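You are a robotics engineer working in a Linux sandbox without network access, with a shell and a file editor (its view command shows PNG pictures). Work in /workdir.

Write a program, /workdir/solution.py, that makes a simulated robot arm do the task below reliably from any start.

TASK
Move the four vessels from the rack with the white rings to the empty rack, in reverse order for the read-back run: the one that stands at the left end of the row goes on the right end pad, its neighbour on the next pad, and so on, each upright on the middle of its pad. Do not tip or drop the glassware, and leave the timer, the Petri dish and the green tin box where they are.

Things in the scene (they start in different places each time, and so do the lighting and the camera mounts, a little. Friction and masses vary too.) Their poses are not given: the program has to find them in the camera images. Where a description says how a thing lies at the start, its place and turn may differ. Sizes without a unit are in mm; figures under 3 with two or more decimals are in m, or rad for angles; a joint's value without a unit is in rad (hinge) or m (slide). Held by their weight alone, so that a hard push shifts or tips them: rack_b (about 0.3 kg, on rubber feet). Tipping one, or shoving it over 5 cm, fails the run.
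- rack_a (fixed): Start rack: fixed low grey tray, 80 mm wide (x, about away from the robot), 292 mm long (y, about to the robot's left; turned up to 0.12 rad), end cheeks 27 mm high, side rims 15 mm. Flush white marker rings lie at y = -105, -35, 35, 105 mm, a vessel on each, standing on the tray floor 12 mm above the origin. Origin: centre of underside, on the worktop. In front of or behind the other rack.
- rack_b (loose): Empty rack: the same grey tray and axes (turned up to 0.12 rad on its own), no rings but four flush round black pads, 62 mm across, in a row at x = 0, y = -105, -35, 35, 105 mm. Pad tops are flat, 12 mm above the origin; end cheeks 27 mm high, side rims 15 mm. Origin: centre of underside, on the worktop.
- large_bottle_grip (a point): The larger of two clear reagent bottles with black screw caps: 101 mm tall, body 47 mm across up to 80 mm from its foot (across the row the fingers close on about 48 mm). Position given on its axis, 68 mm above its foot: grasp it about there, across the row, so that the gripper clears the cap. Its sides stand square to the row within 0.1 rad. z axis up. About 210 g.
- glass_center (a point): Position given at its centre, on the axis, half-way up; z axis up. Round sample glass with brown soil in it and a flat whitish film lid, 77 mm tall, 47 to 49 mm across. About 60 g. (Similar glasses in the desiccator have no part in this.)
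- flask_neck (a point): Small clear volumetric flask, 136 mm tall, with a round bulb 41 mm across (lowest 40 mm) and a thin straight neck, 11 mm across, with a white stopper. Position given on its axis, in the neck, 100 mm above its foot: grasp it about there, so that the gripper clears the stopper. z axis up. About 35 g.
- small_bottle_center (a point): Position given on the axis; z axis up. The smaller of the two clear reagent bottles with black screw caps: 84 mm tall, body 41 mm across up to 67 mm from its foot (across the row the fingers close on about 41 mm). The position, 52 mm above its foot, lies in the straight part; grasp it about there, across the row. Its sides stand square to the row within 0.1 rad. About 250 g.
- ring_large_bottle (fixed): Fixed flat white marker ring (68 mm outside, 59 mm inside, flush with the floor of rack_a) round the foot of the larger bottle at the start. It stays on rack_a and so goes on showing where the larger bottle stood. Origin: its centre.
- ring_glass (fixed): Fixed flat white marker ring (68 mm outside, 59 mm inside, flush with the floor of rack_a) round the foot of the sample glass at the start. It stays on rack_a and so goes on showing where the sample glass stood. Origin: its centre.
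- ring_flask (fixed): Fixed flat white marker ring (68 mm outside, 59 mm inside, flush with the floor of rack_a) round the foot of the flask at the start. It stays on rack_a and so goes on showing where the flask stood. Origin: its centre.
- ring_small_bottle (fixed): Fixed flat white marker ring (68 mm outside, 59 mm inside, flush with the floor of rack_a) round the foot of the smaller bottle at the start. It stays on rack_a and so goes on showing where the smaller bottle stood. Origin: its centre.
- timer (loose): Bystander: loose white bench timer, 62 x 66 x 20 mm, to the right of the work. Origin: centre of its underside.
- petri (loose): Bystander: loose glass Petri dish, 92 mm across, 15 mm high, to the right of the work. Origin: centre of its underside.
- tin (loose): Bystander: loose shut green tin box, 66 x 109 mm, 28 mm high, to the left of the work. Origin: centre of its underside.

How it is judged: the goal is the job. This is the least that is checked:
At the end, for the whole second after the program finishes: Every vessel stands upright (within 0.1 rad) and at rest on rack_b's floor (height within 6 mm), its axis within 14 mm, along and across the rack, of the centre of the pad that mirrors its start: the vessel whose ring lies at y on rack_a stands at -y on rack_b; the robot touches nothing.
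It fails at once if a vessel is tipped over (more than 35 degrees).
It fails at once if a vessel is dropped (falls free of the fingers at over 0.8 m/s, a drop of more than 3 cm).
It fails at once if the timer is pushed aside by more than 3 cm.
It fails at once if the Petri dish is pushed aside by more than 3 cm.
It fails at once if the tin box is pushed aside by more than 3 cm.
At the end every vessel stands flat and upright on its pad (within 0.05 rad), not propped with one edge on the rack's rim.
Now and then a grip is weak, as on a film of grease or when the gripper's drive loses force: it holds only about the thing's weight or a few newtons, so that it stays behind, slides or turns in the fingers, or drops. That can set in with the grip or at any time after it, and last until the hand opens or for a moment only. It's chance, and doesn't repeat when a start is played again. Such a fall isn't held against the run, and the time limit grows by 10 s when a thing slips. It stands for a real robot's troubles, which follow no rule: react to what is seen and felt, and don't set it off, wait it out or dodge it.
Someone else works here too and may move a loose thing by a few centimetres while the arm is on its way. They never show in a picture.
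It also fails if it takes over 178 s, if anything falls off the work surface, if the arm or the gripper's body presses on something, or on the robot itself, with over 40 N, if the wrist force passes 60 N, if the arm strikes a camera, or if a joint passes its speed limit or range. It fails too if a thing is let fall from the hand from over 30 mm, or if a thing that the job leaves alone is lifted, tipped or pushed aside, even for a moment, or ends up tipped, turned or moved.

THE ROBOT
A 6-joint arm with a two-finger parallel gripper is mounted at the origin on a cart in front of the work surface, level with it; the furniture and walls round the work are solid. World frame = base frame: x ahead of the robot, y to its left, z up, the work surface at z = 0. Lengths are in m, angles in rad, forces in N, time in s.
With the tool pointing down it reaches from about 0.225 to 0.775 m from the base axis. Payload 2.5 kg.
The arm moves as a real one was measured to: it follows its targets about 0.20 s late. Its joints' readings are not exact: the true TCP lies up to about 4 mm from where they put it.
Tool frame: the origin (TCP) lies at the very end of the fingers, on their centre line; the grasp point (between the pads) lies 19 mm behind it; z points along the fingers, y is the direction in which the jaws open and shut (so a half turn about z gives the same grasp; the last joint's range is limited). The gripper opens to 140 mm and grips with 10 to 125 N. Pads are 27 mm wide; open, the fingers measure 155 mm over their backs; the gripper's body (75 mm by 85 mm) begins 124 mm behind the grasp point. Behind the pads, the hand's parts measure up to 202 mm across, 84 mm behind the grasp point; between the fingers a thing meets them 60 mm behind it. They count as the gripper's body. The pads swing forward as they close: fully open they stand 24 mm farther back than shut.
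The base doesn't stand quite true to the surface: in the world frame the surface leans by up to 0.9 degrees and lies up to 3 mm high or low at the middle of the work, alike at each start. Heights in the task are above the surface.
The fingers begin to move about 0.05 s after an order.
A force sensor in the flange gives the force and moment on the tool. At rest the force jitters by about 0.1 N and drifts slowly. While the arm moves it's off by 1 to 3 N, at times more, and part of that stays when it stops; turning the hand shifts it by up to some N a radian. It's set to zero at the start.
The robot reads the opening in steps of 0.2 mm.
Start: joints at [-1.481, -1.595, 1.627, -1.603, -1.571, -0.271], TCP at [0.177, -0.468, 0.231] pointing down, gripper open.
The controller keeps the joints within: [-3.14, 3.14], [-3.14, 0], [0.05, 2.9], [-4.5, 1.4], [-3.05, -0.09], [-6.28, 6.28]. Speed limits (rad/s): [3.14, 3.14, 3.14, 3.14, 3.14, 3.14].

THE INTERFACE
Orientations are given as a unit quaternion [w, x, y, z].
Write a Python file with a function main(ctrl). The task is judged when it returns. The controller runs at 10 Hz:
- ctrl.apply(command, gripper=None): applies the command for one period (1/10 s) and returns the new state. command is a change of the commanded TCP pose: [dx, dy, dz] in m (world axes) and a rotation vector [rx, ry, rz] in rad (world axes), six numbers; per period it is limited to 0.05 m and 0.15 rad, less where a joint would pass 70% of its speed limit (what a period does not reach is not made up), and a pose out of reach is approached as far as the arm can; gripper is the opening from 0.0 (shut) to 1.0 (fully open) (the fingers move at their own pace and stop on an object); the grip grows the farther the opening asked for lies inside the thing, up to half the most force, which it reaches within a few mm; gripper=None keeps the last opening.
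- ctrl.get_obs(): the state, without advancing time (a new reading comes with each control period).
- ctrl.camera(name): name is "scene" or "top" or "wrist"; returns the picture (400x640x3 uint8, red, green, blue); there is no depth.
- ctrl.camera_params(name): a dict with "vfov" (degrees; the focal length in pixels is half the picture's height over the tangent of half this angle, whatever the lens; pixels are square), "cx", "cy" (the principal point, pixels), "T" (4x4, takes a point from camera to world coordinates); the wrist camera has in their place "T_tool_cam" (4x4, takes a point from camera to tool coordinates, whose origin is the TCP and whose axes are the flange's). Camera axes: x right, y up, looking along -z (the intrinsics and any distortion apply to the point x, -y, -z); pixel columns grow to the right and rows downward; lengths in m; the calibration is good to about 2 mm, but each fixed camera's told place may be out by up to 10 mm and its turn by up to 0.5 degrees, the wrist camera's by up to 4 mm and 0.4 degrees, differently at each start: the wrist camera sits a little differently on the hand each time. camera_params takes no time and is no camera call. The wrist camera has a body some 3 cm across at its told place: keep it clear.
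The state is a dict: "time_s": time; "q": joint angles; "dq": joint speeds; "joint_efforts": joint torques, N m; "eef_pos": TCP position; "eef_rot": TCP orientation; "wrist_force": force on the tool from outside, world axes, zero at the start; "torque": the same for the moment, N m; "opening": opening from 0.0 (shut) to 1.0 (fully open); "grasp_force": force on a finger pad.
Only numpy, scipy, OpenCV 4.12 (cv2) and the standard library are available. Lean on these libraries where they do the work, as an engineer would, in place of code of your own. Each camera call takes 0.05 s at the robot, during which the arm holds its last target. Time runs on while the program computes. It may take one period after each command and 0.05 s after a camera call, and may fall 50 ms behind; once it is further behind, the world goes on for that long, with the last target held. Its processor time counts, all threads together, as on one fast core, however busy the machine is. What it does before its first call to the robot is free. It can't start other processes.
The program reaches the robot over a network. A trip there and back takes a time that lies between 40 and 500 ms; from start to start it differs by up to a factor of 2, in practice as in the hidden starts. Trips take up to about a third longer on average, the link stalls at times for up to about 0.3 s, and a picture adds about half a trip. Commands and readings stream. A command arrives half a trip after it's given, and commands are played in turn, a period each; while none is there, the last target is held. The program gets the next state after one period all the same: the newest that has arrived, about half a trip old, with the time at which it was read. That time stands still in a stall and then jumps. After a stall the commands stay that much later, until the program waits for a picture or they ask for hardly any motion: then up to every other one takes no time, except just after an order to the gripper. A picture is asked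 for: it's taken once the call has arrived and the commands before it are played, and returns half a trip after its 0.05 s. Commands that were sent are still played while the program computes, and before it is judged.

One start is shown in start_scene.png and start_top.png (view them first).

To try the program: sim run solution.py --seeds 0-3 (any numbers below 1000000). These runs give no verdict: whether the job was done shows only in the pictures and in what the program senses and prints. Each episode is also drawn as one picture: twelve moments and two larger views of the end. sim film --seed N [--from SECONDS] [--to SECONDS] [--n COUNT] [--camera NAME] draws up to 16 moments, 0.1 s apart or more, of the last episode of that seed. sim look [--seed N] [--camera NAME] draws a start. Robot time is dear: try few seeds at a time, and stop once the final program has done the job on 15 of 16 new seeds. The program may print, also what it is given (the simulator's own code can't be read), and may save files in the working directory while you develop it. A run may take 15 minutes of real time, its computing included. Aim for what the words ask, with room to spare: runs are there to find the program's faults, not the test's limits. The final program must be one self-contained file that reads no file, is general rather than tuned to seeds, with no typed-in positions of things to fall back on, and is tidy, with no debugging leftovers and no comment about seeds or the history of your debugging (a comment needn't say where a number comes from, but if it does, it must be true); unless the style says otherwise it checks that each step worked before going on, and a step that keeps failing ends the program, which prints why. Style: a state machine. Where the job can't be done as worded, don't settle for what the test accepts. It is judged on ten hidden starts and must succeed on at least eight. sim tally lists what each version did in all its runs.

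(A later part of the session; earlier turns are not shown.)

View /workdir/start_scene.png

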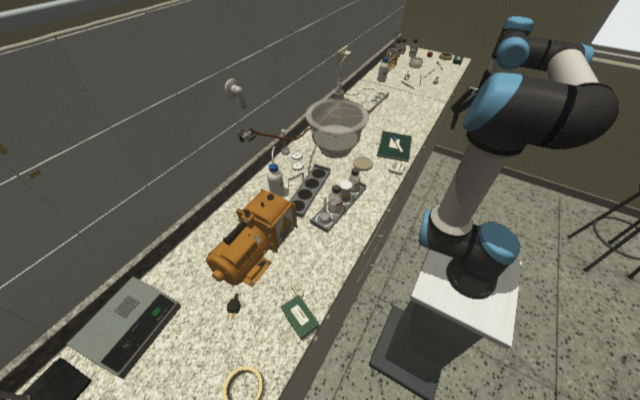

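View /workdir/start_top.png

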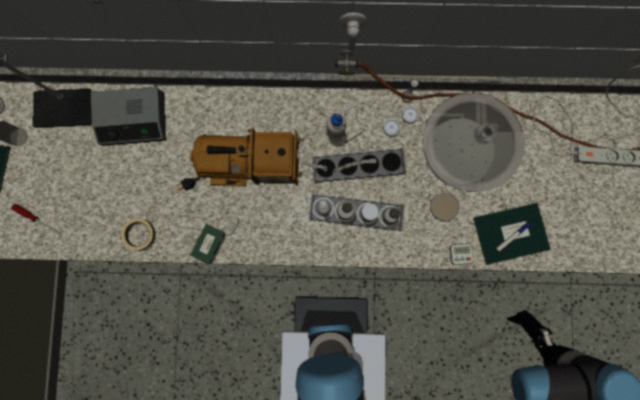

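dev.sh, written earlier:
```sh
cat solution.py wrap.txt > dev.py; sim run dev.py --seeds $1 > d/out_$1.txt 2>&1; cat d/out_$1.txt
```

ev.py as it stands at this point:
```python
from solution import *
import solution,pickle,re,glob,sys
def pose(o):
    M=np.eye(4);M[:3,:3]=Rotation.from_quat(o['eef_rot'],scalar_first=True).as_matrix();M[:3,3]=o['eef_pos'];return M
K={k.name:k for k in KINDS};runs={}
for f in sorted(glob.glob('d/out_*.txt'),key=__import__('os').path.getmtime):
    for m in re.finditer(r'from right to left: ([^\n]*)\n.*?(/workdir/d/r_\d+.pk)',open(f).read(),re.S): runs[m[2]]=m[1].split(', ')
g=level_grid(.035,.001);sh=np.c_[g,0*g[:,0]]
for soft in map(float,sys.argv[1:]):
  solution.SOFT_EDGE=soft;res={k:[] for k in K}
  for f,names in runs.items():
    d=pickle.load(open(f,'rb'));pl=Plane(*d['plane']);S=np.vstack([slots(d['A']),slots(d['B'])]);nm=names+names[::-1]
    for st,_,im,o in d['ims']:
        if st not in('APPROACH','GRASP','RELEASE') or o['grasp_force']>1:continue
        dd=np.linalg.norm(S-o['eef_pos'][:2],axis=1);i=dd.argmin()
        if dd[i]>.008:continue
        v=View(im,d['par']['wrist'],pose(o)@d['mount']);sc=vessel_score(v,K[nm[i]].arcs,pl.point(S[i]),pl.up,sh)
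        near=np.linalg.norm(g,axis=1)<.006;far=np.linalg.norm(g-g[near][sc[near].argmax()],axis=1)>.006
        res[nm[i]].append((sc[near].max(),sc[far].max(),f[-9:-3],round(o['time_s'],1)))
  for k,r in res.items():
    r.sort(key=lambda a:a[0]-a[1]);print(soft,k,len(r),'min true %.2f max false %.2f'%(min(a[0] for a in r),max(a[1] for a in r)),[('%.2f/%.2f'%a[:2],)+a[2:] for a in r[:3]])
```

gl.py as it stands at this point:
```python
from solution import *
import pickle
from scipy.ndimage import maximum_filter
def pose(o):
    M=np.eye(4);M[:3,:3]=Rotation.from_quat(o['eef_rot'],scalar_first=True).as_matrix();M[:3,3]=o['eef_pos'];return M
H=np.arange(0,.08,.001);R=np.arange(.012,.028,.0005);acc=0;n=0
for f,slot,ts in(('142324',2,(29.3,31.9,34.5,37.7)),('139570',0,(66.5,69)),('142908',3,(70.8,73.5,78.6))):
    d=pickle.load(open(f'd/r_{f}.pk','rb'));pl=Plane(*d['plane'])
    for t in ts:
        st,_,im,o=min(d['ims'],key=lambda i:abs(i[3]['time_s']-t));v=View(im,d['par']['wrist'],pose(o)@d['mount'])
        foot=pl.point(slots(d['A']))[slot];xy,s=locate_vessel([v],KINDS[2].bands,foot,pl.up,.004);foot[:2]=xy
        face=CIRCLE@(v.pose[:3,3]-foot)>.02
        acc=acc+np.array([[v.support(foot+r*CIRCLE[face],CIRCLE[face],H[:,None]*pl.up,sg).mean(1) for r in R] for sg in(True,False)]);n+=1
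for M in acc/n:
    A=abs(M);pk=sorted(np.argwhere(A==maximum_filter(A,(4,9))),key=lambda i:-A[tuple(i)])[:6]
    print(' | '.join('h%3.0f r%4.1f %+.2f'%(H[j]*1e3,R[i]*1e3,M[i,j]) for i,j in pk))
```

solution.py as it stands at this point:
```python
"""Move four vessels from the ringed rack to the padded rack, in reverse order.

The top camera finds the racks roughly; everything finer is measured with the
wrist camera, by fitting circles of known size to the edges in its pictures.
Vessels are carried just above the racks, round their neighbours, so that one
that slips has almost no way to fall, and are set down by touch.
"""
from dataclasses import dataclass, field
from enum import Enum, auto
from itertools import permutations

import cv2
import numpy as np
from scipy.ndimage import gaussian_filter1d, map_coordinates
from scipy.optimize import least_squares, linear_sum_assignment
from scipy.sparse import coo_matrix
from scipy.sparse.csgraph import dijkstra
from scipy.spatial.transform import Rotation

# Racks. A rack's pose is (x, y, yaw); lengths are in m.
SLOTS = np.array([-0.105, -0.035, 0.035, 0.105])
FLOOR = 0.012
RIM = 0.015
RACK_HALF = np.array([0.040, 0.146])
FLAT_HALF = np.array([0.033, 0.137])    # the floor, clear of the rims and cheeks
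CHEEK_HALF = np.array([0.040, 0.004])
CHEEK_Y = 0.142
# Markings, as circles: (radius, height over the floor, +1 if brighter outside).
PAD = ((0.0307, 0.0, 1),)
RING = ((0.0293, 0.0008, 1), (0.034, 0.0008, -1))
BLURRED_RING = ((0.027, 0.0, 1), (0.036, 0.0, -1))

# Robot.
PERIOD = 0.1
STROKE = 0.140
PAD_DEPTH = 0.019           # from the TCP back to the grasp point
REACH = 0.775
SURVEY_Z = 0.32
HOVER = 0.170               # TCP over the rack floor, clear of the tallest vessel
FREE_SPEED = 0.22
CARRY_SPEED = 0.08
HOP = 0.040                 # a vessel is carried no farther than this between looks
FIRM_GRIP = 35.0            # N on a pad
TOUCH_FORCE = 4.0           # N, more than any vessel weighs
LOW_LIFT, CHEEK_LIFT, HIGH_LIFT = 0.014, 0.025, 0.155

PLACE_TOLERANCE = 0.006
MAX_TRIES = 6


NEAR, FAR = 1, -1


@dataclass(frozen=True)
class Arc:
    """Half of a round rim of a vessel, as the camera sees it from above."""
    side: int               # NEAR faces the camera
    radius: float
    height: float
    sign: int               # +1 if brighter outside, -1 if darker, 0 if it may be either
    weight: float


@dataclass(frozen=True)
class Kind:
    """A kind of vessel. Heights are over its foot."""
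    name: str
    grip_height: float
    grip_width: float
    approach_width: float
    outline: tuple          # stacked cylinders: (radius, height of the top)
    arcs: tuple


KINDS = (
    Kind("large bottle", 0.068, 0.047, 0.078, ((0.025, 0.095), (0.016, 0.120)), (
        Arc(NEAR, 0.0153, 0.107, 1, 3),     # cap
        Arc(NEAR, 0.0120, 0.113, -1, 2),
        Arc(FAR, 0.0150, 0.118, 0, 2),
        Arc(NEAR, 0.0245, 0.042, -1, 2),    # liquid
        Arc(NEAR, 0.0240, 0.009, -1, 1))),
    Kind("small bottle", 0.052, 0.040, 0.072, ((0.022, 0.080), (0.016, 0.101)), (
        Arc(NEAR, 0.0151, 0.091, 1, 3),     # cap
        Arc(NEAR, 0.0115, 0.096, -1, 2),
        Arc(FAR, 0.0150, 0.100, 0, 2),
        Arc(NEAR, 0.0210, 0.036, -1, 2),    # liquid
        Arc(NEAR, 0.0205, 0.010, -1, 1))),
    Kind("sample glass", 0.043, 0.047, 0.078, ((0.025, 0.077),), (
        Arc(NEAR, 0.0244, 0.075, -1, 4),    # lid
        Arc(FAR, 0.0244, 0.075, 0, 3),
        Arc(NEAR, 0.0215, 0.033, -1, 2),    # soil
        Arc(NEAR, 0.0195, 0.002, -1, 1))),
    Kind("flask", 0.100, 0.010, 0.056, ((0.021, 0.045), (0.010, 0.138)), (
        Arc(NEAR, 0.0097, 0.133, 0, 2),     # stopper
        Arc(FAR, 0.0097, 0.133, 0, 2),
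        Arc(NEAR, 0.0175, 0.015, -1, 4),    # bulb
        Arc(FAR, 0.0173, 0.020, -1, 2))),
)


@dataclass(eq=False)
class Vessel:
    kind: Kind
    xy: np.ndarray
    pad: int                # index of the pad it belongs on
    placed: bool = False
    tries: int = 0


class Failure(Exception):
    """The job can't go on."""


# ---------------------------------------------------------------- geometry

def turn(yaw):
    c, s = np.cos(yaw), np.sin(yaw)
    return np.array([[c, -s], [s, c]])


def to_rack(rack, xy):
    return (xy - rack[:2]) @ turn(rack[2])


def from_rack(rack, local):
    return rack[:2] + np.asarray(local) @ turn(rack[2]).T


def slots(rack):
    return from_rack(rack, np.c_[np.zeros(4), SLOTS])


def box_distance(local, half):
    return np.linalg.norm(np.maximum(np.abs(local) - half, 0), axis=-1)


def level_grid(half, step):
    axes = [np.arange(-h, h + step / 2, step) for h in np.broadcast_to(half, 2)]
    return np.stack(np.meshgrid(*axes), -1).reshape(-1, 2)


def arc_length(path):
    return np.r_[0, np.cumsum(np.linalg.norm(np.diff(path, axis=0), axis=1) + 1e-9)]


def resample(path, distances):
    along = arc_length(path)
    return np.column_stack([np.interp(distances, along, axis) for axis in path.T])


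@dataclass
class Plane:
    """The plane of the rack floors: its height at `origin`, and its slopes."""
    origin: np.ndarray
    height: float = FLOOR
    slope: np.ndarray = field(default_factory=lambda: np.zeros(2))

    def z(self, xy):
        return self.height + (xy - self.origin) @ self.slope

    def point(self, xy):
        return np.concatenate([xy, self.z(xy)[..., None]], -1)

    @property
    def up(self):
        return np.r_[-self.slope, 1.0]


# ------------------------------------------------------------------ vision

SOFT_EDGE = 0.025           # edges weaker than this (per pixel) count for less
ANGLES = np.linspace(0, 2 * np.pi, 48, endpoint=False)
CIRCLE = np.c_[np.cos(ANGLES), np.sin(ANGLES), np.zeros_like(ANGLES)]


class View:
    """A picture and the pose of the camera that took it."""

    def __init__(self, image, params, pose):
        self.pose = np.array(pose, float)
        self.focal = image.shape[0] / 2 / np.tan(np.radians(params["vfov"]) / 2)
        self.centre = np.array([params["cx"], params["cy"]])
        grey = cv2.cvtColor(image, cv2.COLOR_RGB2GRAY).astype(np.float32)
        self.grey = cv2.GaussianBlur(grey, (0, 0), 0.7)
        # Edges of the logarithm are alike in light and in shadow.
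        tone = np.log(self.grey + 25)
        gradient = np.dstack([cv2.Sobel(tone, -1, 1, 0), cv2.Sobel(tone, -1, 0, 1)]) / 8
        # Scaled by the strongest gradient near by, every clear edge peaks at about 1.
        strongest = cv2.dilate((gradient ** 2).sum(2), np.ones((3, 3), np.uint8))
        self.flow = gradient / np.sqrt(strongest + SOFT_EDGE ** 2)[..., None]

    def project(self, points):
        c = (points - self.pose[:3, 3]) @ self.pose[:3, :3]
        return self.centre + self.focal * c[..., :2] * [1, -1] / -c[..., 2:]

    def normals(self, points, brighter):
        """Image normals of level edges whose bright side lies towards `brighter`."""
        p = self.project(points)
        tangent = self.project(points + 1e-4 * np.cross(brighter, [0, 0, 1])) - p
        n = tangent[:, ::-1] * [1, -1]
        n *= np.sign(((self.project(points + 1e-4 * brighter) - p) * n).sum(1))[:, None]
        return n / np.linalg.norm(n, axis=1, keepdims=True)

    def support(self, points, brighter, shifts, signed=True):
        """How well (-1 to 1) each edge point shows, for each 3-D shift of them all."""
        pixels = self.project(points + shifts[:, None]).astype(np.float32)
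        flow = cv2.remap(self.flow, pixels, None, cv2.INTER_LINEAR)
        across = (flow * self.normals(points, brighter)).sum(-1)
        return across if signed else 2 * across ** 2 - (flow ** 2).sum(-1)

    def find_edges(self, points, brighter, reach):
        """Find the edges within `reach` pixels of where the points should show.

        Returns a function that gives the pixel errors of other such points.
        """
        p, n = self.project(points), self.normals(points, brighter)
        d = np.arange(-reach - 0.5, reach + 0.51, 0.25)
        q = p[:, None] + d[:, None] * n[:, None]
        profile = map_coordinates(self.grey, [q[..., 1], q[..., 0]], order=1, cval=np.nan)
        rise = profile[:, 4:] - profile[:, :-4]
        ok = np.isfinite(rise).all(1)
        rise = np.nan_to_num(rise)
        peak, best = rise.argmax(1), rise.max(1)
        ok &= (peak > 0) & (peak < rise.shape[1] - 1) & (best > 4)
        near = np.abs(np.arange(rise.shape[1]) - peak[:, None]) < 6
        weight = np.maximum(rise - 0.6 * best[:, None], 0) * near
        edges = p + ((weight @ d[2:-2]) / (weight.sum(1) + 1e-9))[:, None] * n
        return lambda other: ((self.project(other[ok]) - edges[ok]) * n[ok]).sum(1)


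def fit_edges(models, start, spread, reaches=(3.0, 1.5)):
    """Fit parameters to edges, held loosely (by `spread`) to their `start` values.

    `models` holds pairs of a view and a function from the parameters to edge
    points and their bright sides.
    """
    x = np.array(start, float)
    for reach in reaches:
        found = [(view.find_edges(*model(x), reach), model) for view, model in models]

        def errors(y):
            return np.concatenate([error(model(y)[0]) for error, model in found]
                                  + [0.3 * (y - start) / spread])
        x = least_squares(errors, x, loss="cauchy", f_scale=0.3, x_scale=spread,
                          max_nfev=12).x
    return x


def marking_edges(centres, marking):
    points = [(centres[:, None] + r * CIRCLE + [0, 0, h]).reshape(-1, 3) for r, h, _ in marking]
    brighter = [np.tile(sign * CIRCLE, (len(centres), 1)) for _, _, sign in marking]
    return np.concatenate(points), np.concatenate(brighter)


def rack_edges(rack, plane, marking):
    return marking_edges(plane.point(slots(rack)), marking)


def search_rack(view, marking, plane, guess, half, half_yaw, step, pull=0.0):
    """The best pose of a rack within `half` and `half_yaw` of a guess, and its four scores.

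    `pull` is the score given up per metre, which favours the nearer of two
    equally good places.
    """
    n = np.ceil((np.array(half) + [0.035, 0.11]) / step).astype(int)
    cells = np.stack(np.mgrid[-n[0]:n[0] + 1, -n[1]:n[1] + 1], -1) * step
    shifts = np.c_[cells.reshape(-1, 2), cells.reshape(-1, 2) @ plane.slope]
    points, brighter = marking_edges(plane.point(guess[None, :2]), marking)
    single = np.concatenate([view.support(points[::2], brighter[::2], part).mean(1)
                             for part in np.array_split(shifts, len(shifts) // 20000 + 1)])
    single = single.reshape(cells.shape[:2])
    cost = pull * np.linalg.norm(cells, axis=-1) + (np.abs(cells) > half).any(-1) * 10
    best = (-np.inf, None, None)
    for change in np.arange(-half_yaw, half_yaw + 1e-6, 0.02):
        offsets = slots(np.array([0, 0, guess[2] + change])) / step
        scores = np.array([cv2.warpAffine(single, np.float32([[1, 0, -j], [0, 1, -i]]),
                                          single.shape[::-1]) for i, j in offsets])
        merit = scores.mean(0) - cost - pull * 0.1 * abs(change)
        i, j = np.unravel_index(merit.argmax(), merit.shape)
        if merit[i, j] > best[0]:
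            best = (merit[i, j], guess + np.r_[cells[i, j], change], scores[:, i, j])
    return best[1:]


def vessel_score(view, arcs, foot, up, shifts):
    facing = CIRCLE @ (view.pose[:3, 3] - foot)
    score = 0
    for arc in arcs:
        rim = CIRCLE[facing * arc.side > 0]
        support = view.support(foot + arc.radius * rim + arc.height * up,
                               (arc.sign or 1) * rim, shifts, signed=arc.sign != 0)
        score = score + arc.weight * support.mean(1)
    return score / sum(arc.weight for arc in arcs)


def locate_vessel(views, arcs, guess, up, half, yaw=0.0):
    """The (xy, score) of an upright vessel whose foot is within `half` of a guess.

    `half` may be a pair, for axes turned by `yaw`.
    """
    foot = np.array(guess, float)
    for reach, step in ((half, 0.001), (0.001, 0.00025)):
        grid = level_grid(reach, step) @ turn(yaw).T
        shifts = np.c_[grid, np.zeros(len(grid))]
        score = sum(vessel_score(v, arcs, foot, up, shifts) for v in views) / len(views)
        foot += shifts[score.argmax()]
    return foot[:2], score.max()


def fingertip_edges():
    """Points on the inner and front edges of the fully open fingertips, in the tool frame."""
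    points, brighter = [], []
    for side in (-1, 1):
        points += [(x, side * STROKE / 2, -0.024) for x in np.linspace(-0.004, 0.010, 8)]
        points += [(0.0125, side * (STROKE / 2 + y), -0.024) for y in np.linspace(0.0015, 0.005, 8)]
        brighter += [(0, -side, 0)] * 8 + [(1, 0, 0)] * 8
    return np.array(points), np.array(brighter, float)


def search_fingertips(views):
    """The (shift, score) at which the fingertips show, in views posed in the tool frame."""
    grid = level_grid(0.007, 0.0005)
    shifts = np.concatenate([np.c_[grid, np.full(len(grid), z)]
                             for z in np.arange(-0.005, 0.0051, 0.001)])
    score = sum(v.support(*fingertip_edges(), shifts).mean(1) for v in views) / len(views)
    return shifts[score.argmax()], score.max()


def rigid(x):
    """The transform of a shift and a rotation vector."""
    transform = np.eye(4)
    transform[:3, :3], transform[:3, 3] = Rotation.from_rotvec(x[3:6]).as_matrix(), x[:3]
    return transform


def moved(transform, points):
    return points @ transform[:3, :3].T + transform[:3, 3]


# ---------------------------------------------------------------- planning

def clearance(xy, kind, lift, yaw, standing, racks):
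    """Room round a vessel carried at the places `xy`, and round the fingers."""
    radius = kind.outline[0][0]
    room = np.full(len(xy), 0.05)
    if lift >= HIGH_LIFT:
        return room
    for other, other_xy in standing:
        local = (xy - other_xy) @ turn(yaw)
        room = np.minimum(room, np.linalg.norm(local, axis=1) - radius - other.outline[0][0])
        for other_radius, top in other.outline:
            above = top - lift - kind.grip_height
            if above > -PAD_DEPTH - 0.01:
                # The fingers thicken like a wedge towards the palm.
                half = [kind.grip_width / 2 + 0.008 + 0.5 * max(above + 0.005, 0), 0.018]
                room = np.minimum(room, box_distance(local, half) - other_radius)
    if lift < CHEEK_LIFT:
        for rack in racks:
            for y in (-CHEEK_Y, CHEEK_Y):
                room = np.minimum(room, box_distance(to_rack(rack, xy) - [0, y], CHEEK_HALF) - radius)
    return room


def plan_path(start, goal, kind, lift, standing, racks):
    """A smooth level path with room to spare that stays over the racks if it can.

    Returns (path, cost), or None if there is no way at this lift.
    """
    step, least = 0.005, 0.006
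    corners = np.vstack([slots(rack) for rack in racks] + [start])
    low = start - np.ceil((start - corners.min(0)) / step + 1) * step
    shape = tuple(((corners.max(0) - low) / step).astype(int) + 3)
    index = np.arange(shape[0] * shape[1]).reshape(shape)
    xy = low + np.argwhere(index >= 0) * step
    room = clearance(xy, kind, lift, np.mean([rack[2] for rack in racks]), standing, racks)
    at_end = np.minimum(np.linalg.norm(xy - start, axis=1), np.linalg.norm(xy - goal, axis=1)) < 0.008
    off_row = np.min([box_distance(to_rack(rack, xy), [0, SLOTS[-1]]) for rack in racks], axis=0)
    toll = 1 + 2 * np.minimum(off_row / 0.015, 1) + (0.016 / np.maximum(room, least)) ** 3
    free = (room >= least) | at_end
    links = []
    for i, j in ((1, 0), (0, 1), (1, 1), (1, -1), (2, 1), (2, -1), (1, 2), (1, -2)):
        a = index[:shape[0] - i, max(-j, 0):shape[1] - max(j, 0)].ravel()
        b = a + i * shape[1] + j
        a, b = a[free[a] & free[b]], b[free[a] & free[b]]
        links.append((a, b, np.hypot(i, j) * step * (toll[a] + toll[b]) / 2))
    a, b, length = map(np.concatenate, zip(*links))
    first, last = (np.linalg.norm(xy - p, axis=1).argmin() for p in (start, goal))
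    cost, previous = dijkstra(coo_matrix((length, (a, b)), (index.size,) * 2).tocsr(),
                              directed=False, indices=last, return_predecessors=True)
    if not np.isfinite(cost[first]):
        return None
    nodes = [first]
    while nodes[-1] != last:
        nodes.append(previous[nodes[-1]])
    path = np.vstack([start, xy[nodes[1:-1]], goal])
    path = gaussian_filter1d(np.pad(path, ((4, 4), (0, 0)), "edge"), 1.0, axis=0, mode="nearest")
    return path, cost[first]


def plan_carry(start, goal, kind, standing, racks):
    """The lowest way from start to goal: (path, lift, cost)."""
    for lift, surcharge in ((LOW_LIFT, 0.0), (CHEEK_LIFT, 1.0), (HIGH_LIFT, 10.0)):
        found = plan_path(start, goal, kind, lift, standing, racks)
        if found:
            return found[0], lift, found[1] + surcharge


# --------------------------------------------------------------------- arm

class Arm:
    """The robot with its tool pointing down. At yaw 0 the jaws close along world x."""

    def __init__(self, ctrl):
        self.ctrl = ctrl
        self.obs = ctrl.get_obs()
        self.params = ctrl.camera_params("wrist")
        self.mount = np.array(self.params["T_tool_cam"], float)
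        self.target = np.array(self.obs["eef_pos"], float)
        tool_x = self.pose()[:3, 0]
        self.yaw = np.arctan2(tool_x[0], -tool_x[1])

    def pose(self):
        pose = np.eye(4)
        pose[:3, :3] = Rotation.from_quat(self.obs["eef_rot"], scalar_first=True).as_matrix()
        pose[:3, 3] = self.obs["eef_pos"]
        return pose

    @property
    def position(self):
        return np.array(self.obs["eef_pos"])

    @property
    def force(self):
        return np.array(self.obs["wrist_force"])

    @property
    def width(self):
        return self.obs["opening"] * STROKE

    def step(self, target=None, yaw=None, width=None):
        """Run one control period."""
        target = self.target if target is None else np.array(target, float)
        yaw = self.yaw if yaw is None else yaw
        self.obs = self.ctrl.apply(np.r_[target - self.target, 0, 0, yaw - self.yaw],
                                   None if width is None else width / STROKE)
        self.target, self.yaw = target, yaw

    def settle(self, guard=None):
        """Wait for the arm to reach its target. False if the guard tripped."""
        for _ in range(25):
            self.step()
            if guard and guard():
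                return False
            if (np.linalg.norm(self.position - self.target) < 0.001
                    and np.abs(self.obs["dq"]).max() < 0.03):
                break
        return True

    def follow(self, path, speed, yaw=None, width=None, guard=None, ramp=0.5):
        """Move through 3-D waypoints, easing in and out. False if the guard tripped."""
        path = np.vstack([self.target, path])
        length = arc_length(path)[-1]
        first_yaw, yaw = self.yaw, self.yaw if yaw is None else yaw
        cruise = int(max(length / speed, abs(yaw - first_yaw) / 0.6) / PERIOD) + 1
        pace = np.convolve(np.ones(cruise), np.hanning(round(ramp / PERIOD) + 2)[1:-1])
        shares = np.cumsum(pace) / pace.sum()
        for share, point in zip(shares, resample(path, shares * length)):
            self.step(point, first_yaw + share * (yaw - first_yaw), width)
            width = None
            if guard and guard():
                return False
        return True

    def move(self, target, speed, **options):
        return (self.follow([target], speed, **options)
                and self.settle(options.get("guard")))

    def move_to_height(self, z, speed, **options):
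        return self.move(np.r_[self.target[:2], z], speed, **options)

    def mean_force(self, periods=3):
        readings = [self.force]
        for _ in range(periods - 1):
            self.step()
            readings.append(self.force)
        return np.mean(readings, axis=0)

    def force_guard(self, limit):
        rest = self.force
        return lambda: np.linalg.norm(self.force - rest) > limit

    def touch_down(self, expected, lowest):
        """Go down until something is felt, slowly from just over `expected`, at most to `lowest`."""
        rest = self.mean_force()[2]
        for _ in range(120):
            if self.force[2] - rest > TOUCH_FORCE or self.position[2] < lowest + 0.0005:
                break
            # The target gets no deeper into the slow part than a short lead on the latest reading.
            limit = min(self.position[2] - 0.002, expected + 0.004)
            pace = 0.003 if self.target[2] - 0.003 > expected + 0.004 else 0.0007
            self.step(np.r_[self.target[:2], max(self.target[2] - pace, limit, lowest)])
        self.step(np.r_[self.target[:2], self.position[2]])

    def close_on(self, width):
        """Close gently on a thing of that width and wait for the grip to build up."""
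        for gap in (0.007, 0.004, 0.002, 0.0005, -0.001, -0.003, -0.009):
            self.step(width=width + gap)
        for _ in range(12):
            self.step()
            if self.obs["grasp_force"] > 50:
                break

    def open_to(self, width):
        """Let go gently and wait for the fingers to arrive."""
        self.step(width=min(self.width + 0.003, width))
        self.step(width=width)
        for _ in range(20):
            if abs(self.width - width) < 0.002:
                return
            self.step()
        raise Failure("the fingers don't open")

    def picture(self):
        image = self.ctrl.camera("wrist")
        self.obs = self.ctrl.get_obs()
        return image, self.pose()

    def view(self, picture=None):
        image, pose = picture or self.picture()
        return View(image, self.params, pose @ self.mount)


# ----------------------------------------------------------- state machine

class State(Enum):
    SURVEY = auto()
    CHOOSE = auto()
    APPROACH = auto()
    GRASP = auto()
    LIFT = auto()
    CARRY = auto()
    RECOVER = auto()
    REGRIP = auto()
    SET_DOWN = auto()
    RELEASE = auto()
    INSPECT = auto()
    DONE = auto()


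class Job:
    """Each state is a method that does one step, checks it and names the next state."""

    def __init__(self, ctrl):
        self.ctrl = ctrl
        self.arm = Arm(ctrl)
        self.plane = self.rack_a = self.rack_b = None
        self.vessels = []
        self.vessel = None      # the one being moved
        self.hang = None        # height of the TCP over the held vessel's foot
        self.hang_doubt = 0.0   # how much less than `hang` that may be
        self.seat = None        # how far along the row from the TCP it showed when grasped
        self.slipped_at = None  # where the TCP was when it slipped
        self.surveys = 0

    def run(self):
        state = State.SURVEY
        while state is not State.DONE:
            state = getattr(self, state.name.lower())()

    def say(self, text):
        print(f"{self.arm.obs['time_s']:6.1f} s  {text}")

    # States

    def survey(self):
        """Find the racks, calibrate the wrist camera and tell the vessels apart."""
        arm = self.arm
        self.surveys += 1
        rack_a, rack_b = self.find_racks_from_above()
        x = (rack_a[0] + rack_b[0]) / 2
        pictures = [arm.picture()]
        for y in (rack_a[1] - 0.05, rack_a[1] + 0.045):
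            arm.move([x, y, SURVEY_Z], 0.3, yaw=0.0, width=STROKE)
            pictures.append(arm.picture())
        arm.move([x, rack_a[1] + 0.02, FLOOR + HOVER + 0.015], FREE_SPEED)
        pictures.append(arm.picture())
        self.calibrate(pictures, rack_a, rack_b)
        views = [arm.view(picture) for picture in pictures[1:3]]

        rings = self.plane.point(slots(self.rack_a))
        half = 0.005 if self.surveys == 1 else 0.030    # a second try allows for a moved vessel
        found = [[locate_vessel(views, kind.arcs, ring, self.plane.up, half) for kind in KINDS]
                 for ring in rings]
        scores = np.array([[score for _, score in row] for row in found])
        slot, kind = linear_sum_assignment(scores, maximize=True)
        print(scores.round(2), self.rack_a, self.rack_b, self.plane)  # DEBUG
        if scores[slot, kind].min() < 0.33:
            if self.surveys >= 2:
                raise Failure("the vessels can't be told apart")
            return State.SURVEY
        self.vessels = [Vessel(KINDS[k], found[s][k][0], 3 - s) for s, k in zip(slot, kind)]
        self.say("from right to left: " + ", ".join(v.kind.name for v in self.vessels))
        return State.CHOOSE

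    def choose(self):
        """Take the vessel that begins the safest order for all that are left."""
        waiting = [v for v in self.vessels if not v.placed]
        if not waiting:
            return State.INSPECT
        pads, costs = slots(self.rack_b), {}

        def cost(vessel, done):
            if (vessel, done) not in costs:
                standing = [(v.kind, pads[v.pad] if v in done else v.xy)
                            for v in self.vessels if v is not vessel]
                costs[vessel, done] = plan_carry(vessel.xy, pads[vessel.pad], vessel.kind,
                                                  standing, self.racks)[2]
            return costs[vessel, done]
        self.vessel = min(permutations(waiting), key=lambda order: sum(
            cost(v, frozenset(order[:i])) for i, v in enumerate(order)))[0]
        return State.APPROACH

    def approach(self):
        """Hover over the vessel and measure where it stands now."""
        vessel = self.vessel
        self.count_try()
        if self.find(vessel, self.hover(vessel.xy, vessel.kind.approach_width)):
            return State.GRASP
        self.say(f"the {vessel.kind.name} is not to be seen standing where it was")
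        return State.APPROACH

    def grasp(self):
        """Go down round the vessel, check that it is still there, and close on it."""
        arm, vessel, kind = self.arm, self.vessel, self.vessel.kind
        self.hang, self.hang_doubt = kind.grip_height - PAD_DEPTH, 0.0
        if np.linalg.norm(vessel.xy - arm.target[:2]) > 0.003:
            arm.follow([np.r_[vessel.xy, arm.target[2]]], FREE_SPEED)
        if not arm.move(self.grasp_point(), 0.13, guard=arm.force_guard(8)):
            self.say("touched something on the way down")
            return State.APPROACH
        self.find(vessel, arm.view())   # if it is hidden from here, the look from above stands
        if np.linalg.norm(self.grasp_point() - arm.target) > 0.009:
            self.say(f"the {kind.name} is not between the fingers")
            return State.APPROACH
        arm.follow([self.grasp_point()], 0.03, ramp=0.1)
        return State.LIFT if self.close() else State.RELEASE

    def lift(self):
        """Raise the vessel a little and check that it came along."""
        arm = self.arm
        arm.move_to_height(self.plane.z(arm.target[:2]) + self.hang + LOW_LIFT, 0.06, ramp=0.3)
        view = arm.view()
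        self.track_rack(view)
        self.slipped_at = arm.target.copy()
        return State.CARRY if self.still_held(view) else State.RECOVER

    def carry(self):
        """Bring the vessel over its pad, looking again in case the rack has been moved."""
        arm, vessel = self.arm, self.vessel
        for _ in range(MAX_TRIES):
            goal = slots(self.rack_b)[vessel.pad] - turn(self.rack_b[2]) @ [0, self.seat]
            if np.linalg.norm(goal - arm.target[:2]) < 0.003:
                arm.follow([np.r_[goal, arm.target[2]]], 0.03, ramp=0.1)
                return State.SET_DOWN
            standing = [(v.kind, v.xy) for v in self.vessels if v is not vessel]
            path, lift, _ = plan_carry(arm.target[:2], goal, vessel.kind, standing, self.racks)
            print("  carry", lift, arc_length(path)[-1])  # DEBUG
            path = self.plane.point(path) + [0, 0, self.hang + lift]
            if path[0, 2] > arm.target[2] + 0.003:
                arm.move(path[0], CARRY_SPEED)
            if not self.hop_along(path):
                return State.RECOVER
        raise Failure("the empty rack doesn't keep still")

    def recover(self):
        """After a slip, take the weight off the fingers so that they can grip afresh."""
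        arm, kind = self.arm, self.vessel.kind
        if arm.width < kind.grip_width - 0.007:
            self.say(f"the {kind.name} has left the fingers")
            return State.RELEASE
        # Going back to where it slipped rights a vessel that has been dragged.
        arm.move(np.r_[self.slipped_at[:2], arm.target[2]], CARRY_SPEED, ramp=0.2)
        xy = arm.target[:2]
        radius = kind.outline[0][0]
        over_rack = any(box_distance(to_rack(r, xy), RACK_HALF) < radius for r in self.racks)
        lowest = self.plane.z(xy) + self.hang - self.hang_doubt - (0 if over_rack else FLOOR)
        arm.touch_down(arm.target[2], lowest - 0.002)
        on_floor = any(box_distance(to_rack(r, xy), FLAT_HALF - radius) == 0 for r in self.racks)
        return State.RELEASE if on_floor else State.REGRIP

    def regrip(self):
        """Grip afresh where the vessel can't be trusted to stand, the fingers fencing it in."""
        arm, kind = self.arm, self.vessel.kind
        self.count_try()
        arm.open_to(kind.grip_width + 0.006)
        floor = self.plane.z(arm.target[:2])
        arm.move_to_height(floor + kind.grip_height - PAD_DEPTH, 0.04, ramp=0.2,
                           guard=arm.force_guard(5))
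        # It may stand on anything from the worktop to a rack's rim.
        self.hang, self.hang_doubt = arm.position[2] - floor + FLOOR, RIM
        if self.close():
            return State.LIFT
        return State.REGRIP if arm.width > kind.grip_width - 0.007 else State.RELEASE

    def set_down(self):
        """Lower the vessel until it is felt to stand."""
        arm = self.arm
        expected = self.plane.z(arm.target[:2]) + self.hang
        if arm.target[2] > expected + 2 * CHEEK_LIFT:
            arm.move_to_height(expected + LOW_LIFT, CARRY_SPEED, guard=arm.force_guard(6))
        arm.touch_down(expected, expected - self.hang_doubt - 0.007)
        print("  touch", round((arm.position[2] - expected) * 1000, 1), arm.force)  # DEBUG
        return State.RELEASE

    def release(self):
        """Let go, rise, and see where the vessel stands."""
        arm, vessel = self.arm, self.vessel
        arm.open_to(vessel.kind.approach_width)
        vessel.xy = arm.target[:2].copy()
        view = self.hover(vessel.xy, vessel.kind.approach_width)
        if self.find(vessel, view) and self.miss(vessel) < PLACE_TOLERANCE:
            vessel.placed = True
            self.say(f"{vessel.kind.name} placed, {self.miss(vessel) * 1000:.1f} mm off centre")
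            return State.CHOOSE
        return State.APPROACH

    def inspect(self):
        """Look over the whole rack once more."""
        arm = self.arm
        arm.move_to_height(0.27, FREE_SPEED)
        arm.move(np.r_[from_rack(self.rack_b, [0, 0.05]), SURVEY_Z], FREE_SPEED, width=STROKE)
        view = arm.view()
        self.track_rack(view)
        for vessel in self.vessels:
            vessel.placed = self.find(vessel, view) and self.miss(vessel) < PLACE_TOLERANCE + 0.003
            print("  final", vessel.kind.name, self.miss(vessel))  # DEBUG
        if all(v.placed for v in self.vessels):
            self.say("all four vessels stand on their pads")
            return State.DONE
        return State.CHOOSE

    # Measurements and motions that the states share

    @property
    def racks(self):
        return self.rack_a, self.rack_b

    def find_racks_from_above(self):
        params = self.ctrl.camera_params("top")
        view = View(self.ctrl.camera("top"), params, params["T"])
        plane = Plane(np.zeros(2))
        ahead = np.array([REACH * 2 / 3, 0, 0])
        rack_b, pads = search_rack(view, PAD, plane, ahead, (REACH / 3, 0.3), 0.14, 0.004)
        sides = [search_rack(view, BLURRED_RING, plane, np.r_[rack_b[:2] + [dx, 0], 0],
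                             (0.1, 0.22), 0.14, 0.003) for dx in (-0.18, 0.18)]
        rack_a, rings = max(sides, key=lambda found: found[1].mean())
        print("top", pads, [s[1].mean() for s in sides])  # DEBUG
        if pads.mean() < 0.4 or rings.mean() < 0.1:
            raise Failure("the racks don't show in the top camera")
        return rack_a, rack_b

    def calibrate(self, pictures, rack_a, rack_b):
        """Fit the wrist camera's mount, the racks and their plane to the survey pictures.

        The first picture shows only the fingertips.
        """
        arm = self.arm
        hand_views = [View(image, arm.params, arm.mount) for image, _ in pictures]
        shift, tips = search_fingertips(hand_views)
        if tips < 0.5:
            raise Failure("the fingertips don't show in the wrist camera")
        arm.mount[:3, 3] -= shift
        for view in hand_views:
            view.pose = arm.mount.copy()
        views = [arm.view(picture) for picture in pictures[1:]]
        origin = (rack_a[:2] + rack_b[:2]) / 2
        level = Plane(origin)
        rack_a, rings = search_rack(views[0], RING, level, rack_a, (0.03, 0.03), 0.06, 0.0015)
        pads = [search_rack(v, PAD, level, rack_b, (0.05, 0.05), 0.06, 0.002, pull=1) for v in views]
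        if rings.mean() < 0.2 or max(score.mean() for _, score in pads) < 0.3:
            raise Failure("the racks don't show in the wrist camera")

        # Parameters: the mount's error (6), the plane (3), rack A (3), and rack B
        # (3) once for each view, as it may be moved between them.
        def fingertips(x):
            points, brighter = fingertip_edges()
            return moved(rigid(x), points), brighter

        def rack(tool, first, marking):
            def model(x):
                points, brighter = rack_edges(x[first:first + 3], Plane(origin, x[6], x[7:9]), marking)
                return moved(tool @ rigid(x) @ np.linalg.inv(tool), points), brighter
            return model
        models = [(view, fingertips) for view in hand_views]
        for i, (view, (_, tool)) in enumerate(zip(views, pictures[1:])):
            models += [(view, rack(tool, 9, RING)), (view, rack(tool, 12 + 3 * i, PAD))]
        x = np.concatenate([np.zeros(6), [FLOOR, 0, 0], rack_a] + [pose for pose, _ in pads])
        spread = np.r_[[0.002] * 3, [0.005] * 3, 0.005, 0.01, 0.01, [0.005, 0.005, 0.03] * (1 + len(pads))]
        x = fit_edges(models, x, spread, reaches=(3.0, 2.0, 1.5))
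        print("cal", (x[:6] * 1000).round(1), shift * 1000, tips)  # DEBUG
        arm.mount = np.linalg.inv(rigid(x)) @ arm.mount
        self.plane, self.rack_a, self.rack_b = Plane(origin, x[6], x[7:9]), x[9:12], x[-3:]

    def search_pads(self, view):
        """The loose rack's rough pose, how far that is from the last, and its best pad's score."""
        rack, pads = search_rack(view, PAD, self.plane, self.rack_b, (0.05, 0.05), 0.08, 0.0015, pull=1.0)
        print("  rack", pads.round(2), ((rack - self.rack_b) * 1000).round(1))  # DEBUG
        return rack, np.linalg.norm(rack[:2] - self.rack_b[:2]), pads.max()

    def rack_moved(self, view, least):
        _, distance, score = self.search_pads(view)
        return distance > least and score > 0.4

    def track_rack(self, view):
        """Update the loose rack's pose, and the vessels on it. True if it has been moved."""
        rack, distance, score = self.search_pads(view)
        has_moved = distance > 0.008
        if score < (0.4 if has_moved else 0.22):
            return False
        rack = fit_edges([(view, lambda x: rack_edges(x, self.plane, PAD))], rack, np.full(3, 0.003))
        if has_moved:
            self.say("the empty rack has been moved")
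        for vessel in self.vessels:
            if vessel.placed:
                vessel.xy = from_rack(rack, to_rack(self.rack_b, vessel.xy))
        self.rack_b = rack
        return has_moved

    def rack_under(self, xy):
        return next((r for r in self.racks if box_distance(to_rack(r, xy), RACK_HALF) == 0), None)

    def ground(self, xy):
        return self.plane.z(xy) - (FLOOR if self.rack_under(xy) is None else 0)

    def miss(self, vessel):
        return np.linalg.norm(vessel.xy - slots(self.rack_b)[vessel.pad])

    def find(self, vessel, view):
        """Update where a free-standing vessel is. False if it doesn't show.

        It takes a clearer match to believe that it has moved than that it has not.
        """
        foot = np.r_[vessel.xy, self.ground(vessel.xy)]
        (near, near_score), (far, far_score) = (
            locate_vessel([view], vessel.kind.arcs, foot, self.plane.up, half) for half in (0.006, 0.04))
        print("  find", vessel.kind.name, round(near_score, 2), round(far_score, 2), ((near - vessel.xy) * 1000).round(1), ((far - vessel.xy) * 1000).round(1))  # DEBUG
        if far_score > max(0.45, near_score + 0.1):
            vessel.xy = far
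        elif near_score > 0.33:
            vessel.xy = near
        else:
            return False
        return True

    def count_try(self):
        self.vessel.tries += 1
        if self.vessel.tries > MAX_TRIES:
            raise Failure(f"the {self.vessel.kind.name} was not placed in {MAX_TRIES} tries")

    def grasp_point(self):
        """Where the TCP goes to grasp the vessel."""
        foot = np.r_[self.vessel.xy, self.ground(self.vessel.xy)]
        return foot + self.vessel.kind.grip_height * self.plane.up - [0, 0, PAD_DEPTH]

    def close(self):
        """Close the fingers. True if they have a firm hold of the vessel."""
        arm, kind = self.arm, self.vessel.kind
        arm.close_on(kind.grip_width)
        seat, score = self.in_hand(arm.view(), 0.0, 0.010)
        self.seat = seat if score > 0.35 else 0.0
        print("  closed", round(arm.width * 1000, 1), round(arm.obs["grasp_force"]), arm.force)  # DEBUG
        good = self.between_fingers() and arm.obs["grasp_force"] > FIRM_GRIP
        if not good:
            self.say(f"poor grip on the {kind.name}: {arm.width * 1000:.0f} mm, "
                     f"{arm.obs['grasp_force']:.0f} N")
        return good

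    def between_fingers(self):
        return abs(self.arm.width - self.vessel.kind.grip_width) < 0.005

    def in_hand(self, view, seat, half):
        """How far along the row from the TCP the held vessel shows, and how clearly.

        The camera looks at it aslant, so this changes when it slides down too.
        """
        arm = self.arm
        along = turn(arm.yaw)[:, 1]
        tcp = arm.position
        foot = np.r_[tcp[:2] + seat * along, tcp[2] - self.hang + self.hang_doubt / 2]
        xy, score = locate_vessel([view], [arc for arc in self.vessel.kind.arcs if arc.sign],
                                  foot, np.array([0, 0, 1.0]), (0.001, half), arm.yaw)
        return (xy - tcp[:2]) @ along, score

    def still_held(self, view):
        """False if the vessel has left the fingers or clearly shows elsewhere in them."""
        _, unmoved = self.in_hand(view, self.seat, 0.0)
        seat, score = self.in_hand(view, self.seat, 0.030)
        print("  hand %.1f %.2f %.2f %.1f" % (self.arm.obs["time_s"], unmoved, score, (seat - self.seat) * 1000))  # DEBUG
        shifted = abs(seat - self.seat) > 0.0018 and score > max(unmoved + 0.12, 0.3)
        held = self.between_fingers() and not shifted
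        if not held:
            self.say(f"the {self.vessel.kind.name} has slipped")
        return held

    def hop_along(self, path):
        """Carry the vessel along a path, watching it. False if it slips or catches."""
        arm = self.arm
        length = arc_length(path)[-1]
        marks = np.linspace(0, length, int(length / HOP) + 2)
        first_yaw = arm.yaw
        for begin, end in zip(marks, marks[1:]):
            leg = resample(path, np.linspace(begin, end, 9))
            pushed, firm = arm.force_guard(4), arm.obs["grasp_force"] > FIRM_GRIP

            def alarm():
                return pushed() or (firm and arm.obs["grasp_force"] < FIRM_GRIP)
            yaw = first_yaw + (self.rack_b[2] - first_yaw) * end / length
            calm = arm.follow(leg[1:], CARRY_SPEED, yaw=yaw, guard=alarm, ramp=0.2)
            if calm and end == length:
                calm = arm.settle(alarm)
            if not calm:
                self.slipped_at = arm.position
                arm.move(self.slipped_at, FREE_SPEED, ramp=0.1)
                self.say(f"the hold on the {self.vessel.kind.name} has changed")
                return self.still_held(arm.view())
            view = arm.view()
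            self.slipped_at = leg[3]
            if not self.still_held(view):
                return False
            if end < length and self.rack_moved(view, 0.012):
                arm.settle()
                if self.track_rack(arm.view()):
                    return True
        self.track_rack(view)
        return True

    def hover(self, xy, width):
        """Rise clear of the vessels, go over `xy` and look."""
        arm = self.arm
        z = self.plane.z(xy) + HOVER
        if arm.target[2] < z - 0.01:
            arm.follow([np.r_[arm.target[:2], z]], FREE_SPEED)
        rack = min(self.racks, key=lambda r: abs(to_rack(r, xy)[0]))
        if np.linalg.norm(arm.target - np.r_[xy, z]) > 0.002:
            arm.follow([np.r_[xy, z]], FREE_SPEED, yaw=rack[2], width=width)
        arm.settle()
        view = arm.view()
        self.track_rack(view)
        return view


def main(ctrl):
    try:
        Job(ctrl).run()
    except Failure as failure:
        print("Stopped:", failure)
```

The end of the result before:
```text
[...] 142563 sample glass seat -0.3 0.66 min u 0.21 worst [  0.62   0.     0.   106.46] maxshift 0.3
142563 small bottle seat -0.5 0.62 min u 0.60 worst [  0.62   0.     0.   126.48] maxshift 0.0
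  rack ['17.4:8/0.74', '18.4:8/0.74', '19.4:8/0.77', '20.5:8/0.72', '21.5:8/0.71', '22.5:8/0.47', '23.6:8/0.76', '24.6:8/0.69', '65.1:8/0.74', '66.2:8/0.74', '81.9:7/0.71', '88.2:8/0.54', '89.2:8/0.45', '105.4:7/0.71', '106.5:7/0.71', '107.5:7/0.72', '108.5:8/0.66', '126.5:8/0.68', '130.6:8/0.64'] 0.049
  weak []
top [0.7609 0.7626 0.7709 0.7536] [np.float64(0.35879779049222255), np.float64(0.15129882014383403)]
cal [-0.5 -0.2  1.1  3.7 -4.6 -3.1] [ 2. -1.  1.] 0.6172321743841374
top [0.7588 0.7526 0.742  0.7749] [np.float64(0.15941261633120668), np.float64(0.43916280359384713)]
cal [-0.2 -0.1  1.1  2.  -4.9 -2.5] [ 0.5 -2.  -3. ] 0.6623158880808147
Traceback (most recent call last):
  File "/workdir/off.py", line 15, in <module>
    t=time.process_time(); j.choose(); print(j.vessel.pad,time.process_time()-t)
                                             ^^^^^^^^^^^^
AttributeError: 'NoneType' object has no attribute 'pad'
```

```bash
cd /workdir; cat > ev3.py <<'E'
exec(open('ev.py').read().split("g=level_grid")[0])
from scipy.ndimage import maximum_filter
E={k:[] for k in(0,1,2,3)}
H=np.arange(0,.14,.001);R=np.arange(.003,.024,.0005);acc=0;n=0
for f,names in runs.items():
    d=pickle.load(open(f,'rb'));pl=Plane(*d['plane']);cum=d['obs'][0][3]['eef_pos']+np.cumsum([o[1][:3] for o in d['obs']],0);ts=np.array([o[3]['time_s'] for o in d['obs']])
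    for st,_,im,o in d['ims']:
        v=View(im,d['par']['wrist'],pose(o)@d['mount'])
        if st=='CARRY':
            i=np.searchsorted(ts,o['time_s']-.01)-1
            r,p=search_rack(v,PAD,pl,d['B'],(.02,.02),0,.001)
            if p.max()>.5:
                true=o['eef_pos'][:2]-(r-d['B'])[:2]
                for k in E:E[k].append(np.linalg.norm(true-cum[i-k,:2])*1e3)
        if st=='GRASP' and o['grasp_force']>1 and o['opening']<.1:
            foot=np.r_[o['eef_pos'][:2],o['eef_pos'][2]-.081];face=CIRCLE@(v.pose[:3,3]-foot)>0
            acc=acc+np.array([v.support(foot+r*CIRCLE[face],CIRCLE[face],H[:,None]*[0,0,1.]).mean(1) for r in R]);n+=1
for k in E:print(k,np.percentile(E[k],[50,90,100]))
M=acc/n;A=abs(M);pk=sorted(np.argwhere(A==maximum_filter(A,(3,7))),key=lambda i:-A[tuple(i)])[:8]
print(' | '.join('h%3.0f r%4.1f %+.2f'%(H[j]*1e3,R[i]*1e3,M[i,j]) for i,j in pk))
np.set_printoptions(precision=2,suppress=True,linewidth=200);print(R[26:37]*1e3);print(M[26:37,6:26:2].T)
E
python3 ev3.py
```

```text
0 [ 9.95833485 11.78250847 12.93097633]
1 [6.28630616 7.89998728 8.94881681]
2 [1.42754095 2.52183871 4.10210182]
3 [ 8.13784934  9.42019256 11.07383866]
h 18 r18.5 -0.84 | h131 r 3.0 -0.59 | h 59 r10.5 +0.42 | h123 r 7.0 -0.37 | h 88 r16.0 +0.35 | h114 r 3.0 -0.34 | h120 r17.5 +0.31 | h102 r16.0 +0.28
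[16.  16.5 17.  17.5 18.  18.5 19.  19.5 20.  20.5 21. ]
[[-0.6  -0.67 -0.72 -0.76 -0.74 -0.67 -0.56 -0.41 -0.24 -0.09  0.02]
 [-0.54 -0.64 -0.71 -0.77 -0.78 -0.73 -0.62 -0.47 -0.31 -0.15 -0.02]
 [-0.47 -0.59 -0.69 -0.77 -0.8  -0.76 -0.67 -0.53 -0.38 -0.22 -0.07]
 [-0.39 -0.51 -0.65 -0.76 -0.81 -0.8  -0.71 -0.59 -0.44 -0.28 -0.13]
 [-0.33 -0.43 -0.58 -0.73 -0.82 -0.82 -0.74 -0.63 -0.49 -0.34 -0.2 ]
 [-0.28 -0.36 -0.5  -0.68 -0.81 -0.84 -0.77 -0.66 -0.53 -0.4  -0.26]
 [-0.25 -0.3  -0.42 -0.6  -0.76 -0.84 -0.79 -0.68 -0.56 -0.44 -0.31]
 [-0.25 -0.26 -0.35 -0.51 -0.7  -0.82 -0.8  -0.7  -0.58 -0.47 -0.36]
 [-0.24 -0.25 -0.31 -0.44 -0.61 -0.76 -0.79 -0.72 -0.6  -0.49 -0.39]
 [-0.24 -0.25 -0.29 -0.39 -0.54 -0.68 -0.74 -0.72 -0.62 -0.51 -0.42]]
```

```bash
cd /workdir; python3 - <<'E'
s=open('solution.py').read()
def rep(a,b):
    global s
    assert s.count(a)==1,(s.count(a),a)
    s=s.replace(a,b)
def between(a,b,new):
    global s
    i=s.index(a); j=s.index(b,i); s=s[:i]+new+s[j:]
rep("        Arc(NEAR, 0.0175, 0.015, -1, 4),    # bulb","        Arc(NEAR, 0.0047, 0.135, -1, 1),\n        Arc(NEAR, 0.0183, 0.017, -1, 4),    # bulb")
rep("from dataclasses import","from collections import deque\nfrom dataclasses import")
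rep('''        tool_x = self.pose()''','''        self.trail = deque([self.target], maxlen=3)     # the arm is two periods behind
        tool_x = self.pose()''')
rep("        self.target, self.yaw = target, yaw\n","        self.target, self.yaw = target, yaw\n        self.trail.append(target)\n")
between("    def picture(self)","# ----------------------------------------------------------- state",'''    def picture(self, moving=False):
        """A wrist picture and the tool's pose at the time."""
        image = self.ctrl.camera("wrist")
        self.obs = self.ctrl.get_obs()
        pose = self.pose()
        if moving:
            pose[:3, 3] = self.trail[0]
        return image, pose

    def view(self, picture=None):
        image, pose = picture or self.picture()
        return View(image, self.params, pose @ self.mount)


''')
rep("        tcp = arm.position\n        foot = np.r_","        tcp = (view.pose @ np.linalg.inv(arm.mount))[:3, 3]\n        foot = np.r_")
rep("            view = arm.view()\n            self.slipped_at = leg[3]","            view = arm.view(arm.picture(moving=end < length))\n            self.slipped_at = leg[3]")
rep("self.rack_moved(view, 0.012)","self.rack_moved(view)")
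rep("def rack_moved(self, view, least):","def rack_moved(self, view):")
rep("return distance > least and score > 0.4","return distance > 0.008 and score > 0.4")
between("        half = 0.005 if","        self.vessels = [Vessel",'''        found = [[locate_vessel(views, kind.arcs, ring, self.plane.up, 0.004) for kind in KINDS]
                 for ring in rings]
        scores = np.array([[score for _, score in row] for row in found])
        slot, kind = linear_sum_assignment(scores, maximize=True)
        print(scores.round(2), self.rack_a, self.rack_b, self.plane)  # DEBUG
        if np.sum(scores[slot, kind] > 0.3) < 3:    # three settle the fourth
            if self.surveys >= 2:
                raise Failure("the vessels can't be told apart")
            return State.SURVEY
''')
rep("if tips < 0.5:","if tips < 0.4:")
open('solution.py','w').write(s)
E
python3 ev2.py | grep flask; python3 ev.py 0.025 | grep flask; cat > brief.sh <<'E'
grep -E '^seed .*ran|peaks|  [0-9.]+ s  |Stopped|Error|line |final|workdir/d|carry 0.(025|155)|fail' d/out_$1.txt | sed 's/(forces.*limit)//' | awk '/final/{printf " [%.1f]",$NF*1000;next}{print}'
E
bash dev.sh 7-14 >/dev/null; bash brief.sh 7-14
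```

```text
139570 flask seat 0.5 0.65 min u 0.60 worst [ 0.67  0.    0.5  18.57] maxshift 0.5
142908 flask seat 0.0 0.68 min u 0.60 worst [ 0.65  0.    0.25 16.11] maxshift 0.3
142324 flask seat 0.5 0.66 min u 0.65 worst [ 0.65 -0.    0.   15.89] maxshift 0.0
142324 flask seat 0.2 0.65 min u 0.67 worst [ 0.67  0.    0.   28.46] maxshift 0.0
142324 flask seat 0.2 0.67 min u 0.51 worst [ 0.51  0.08  2.25 59.52] maxshift 2.5
142324 flask seat -3.0 0.60 min u 0.62 worst [ 0.62  0.    0.   76.98] maxshift 0.0
139059 flask seat -0.3 0.69 min u 0.64 worst [ 0.65  0.    0.   37.  ] maxshift 0.3
142164 flask seat -0.2 0.65 min u 0.59 worst [ 0.63  0.    0.   86.54] maxshift 0.2
142563 flask seat -0.5 0.64 min u 0.35 worst [ 0.6   0.04  2.75 24.61] maxshift 2.7
142563 flask seat -0.0 0.63 min u 0.64 worst [ 0.64  0.    0.   38.03] maxshift 0.0
142563 flask seat -0.0 0.63 min u 0.65 worst [ 0.65 -0.    0.   51.16] maxshift 0.0
142563 flask seat 0.2 0.66 min u 0.65 worst [ 0.65  0.    0.25 67.81] maxshift 0.2
0.025 flask 23 min true 0.49 max false 0.25 [('0.49/0.19', '139570', 10.8), ('0.50/0.20', '142908', 29.0), ('0.55/0.18', '139570', 8.7)]
seed 7: ran (99.77 s, 4.58 s of it while the program computed)
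  peaks : {'wrist_N': 27.27, 'joint_speed': 0.27}
       7.2 s  from right to left: sample glass, small bottle, large bottle, flask
      carry 0.025 0.39854076305801767
      32.5 s  sample glass placed, 2.8 mm off centre
      carry 0.025 0.27471388093755217
      54.2 s  small bottle placed, 2.2 mm off centre
      70.5 s  large bottle placed, 2.6 mm off centre
      77.1 s  poor grip on the flask: 10 mm, 6 N
      94.6 s  flask placed, 1.6 mm off centre
 [3.0] [1.9] [2.7] [1.6]      98.0 s  all four vessels stand on their pads
    /workdir/d/r_139338.pk
seed 8: ran (91.93 s, 4.47 s of it while the program computed)
  peaks : {'wrist_N': 16.9, 'joint_speed': 0.28}; upsets: ['rack_b was moved 16 mm at 16.5 s']
       7.4 s  from right to left: large bottle, sample glass, flask, small bottle
      17.8 s  the empty rack has been moved
      27.9 s  flask placed, 1.9 mm off centre
      44.5 s  large bottle placed, 1.5 mm off centre
      61.8 s  sample glass placed, 1.9 mm off centre
      carry 0.025 0.4129360843343597
      86.8 s  small bottle placed, 1.4 mm off centre
 [1.1] [2.1] [2.1] [1.1]      90.2 s  all four vessels stand on their pads
    /workdir/d/r_141737.pk
seed 9: ran (90.71 s, 4.18 s of it while the program computed)
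  peaks : {'wrist_N': 21.27, 'joint_speed': 0.26}; upsets: ['rack_b was moved 22 mm at 11.8 s']
       7.4 s  from right to left: large bottle, flask, small bottle, sample glass
      14.9 s  the empty rack has been moved
      29.2 s  large bottle placed, 1.1 mm off centre
      46.6 s  flask placed, 1.3 mm off centre
      63.9 s  small bottle placed, 0.5 mm off centre
      85.6 s  sample glass placed, 1.8 mm off centre
 [0.9] [1.3] [0.3] [1.9]      89.1 s  all four vessels stand on their pads
    /workdir/d/r_142146.pk
seed 10: ran (96.9 s, 4.51 s of it while the program computed)
  peaks : {'wrist_N': 16.42, 'joint_speed': 0.27}
       7.6 s  from right to left: small bottle, sample glass, large bottle, flask
      28.4 s  flask placed, 0.5 mm off centre
      47.7 s  large bottle placed, 0.9 mm off centre
      68.3 s  sample glass placed, 1.2 mm off centre
      92.1 s  small bottle placed, 0.7 mm off centre
 [1.0] [1.5] [1.4] [0.5]      95.2 s  all four vessels stand on their pads
    /workdir/d/r_142693.pk
seed 11: ran (101.42 s, 3.95 s of it while the program computed)
  peaks : {'wrist_N': 16.77, 'joint_speed': 0.27}
       8.7 s  from right to left: small bottle, large bottle, flask, sample glass
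      carry 0.025 0.33554717210244644
      35.4 s  sample glass placed, 1.5 mm off centre
      56.6 s  flask placed, 1.8 mm off centre
      74.0 s  large bottle placed, 0.8 mm off centre
      96.3 s  small bottle placed, 0.8 mm off centre
 [0.5] [0.7] [1.5] [1.8]      99.7 s  all four vessels stand on their pads
    /workdir/d/r_139519.pk
  peaks : {'wrist_N': 61.23, 'joint_speed': 0.25}
       8.4 s  from right to left: large bottle, sample glass, flask, small bottle
      28.8 s  flask placed, 2.5 mm off centre
      49.1 s  small bottle placed, 0.4 mm off centre
      73.5 s  sample glass placed, 2.2 mm off centre
      92.7 s  the hold on the large bottle has changed
seed 13: ran (96.39 s, 4.45 s of it while the program computed)
  peaks : {'wrist_N': 22.89, 'joint_speed': 0.26}; upsets: ['rack_b was moved 32 mm at 6.8 s']
       7.6 s  from right to left: large bottle, sample glass, flask, small bottle
      27.6 s  small bottle placed, 1.3 mm off centre
      46.1 s  flask placed, 1.4 mm off centre
      67.6 s  sample glass placed, 2.5 mm off centre
      91.6 s  large bottle placed, 1.1 mm off centre
 [1.1] [2.4] [1.2] [1.1]      94.7 s  all four vessels stand on their pads
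    /workdir/d/r_140573.pk
seed 14: ran (95.62 s, 4.09 s of it while the program computed)
  peaks : {'wrist_N': 21.41, 'joint_speed': 0.26}
       8.1 s  from right to left: large bottle, flask, sample glass, small bottle
      31.9 s  large bottle placed, 1.2 mm off centre
      51.7 s  small bottle placed, 0.7 mm off centre
      70.9 s  sample glass placed, 2.1 mm off centre
      90.7 s  flask placed, 1.8 mm off centre
 [0.9] [1.6] [2.2] [0.8]      93.9 s  all four vessels stand on their pads
    /workdir/d/r_139566.pk
```

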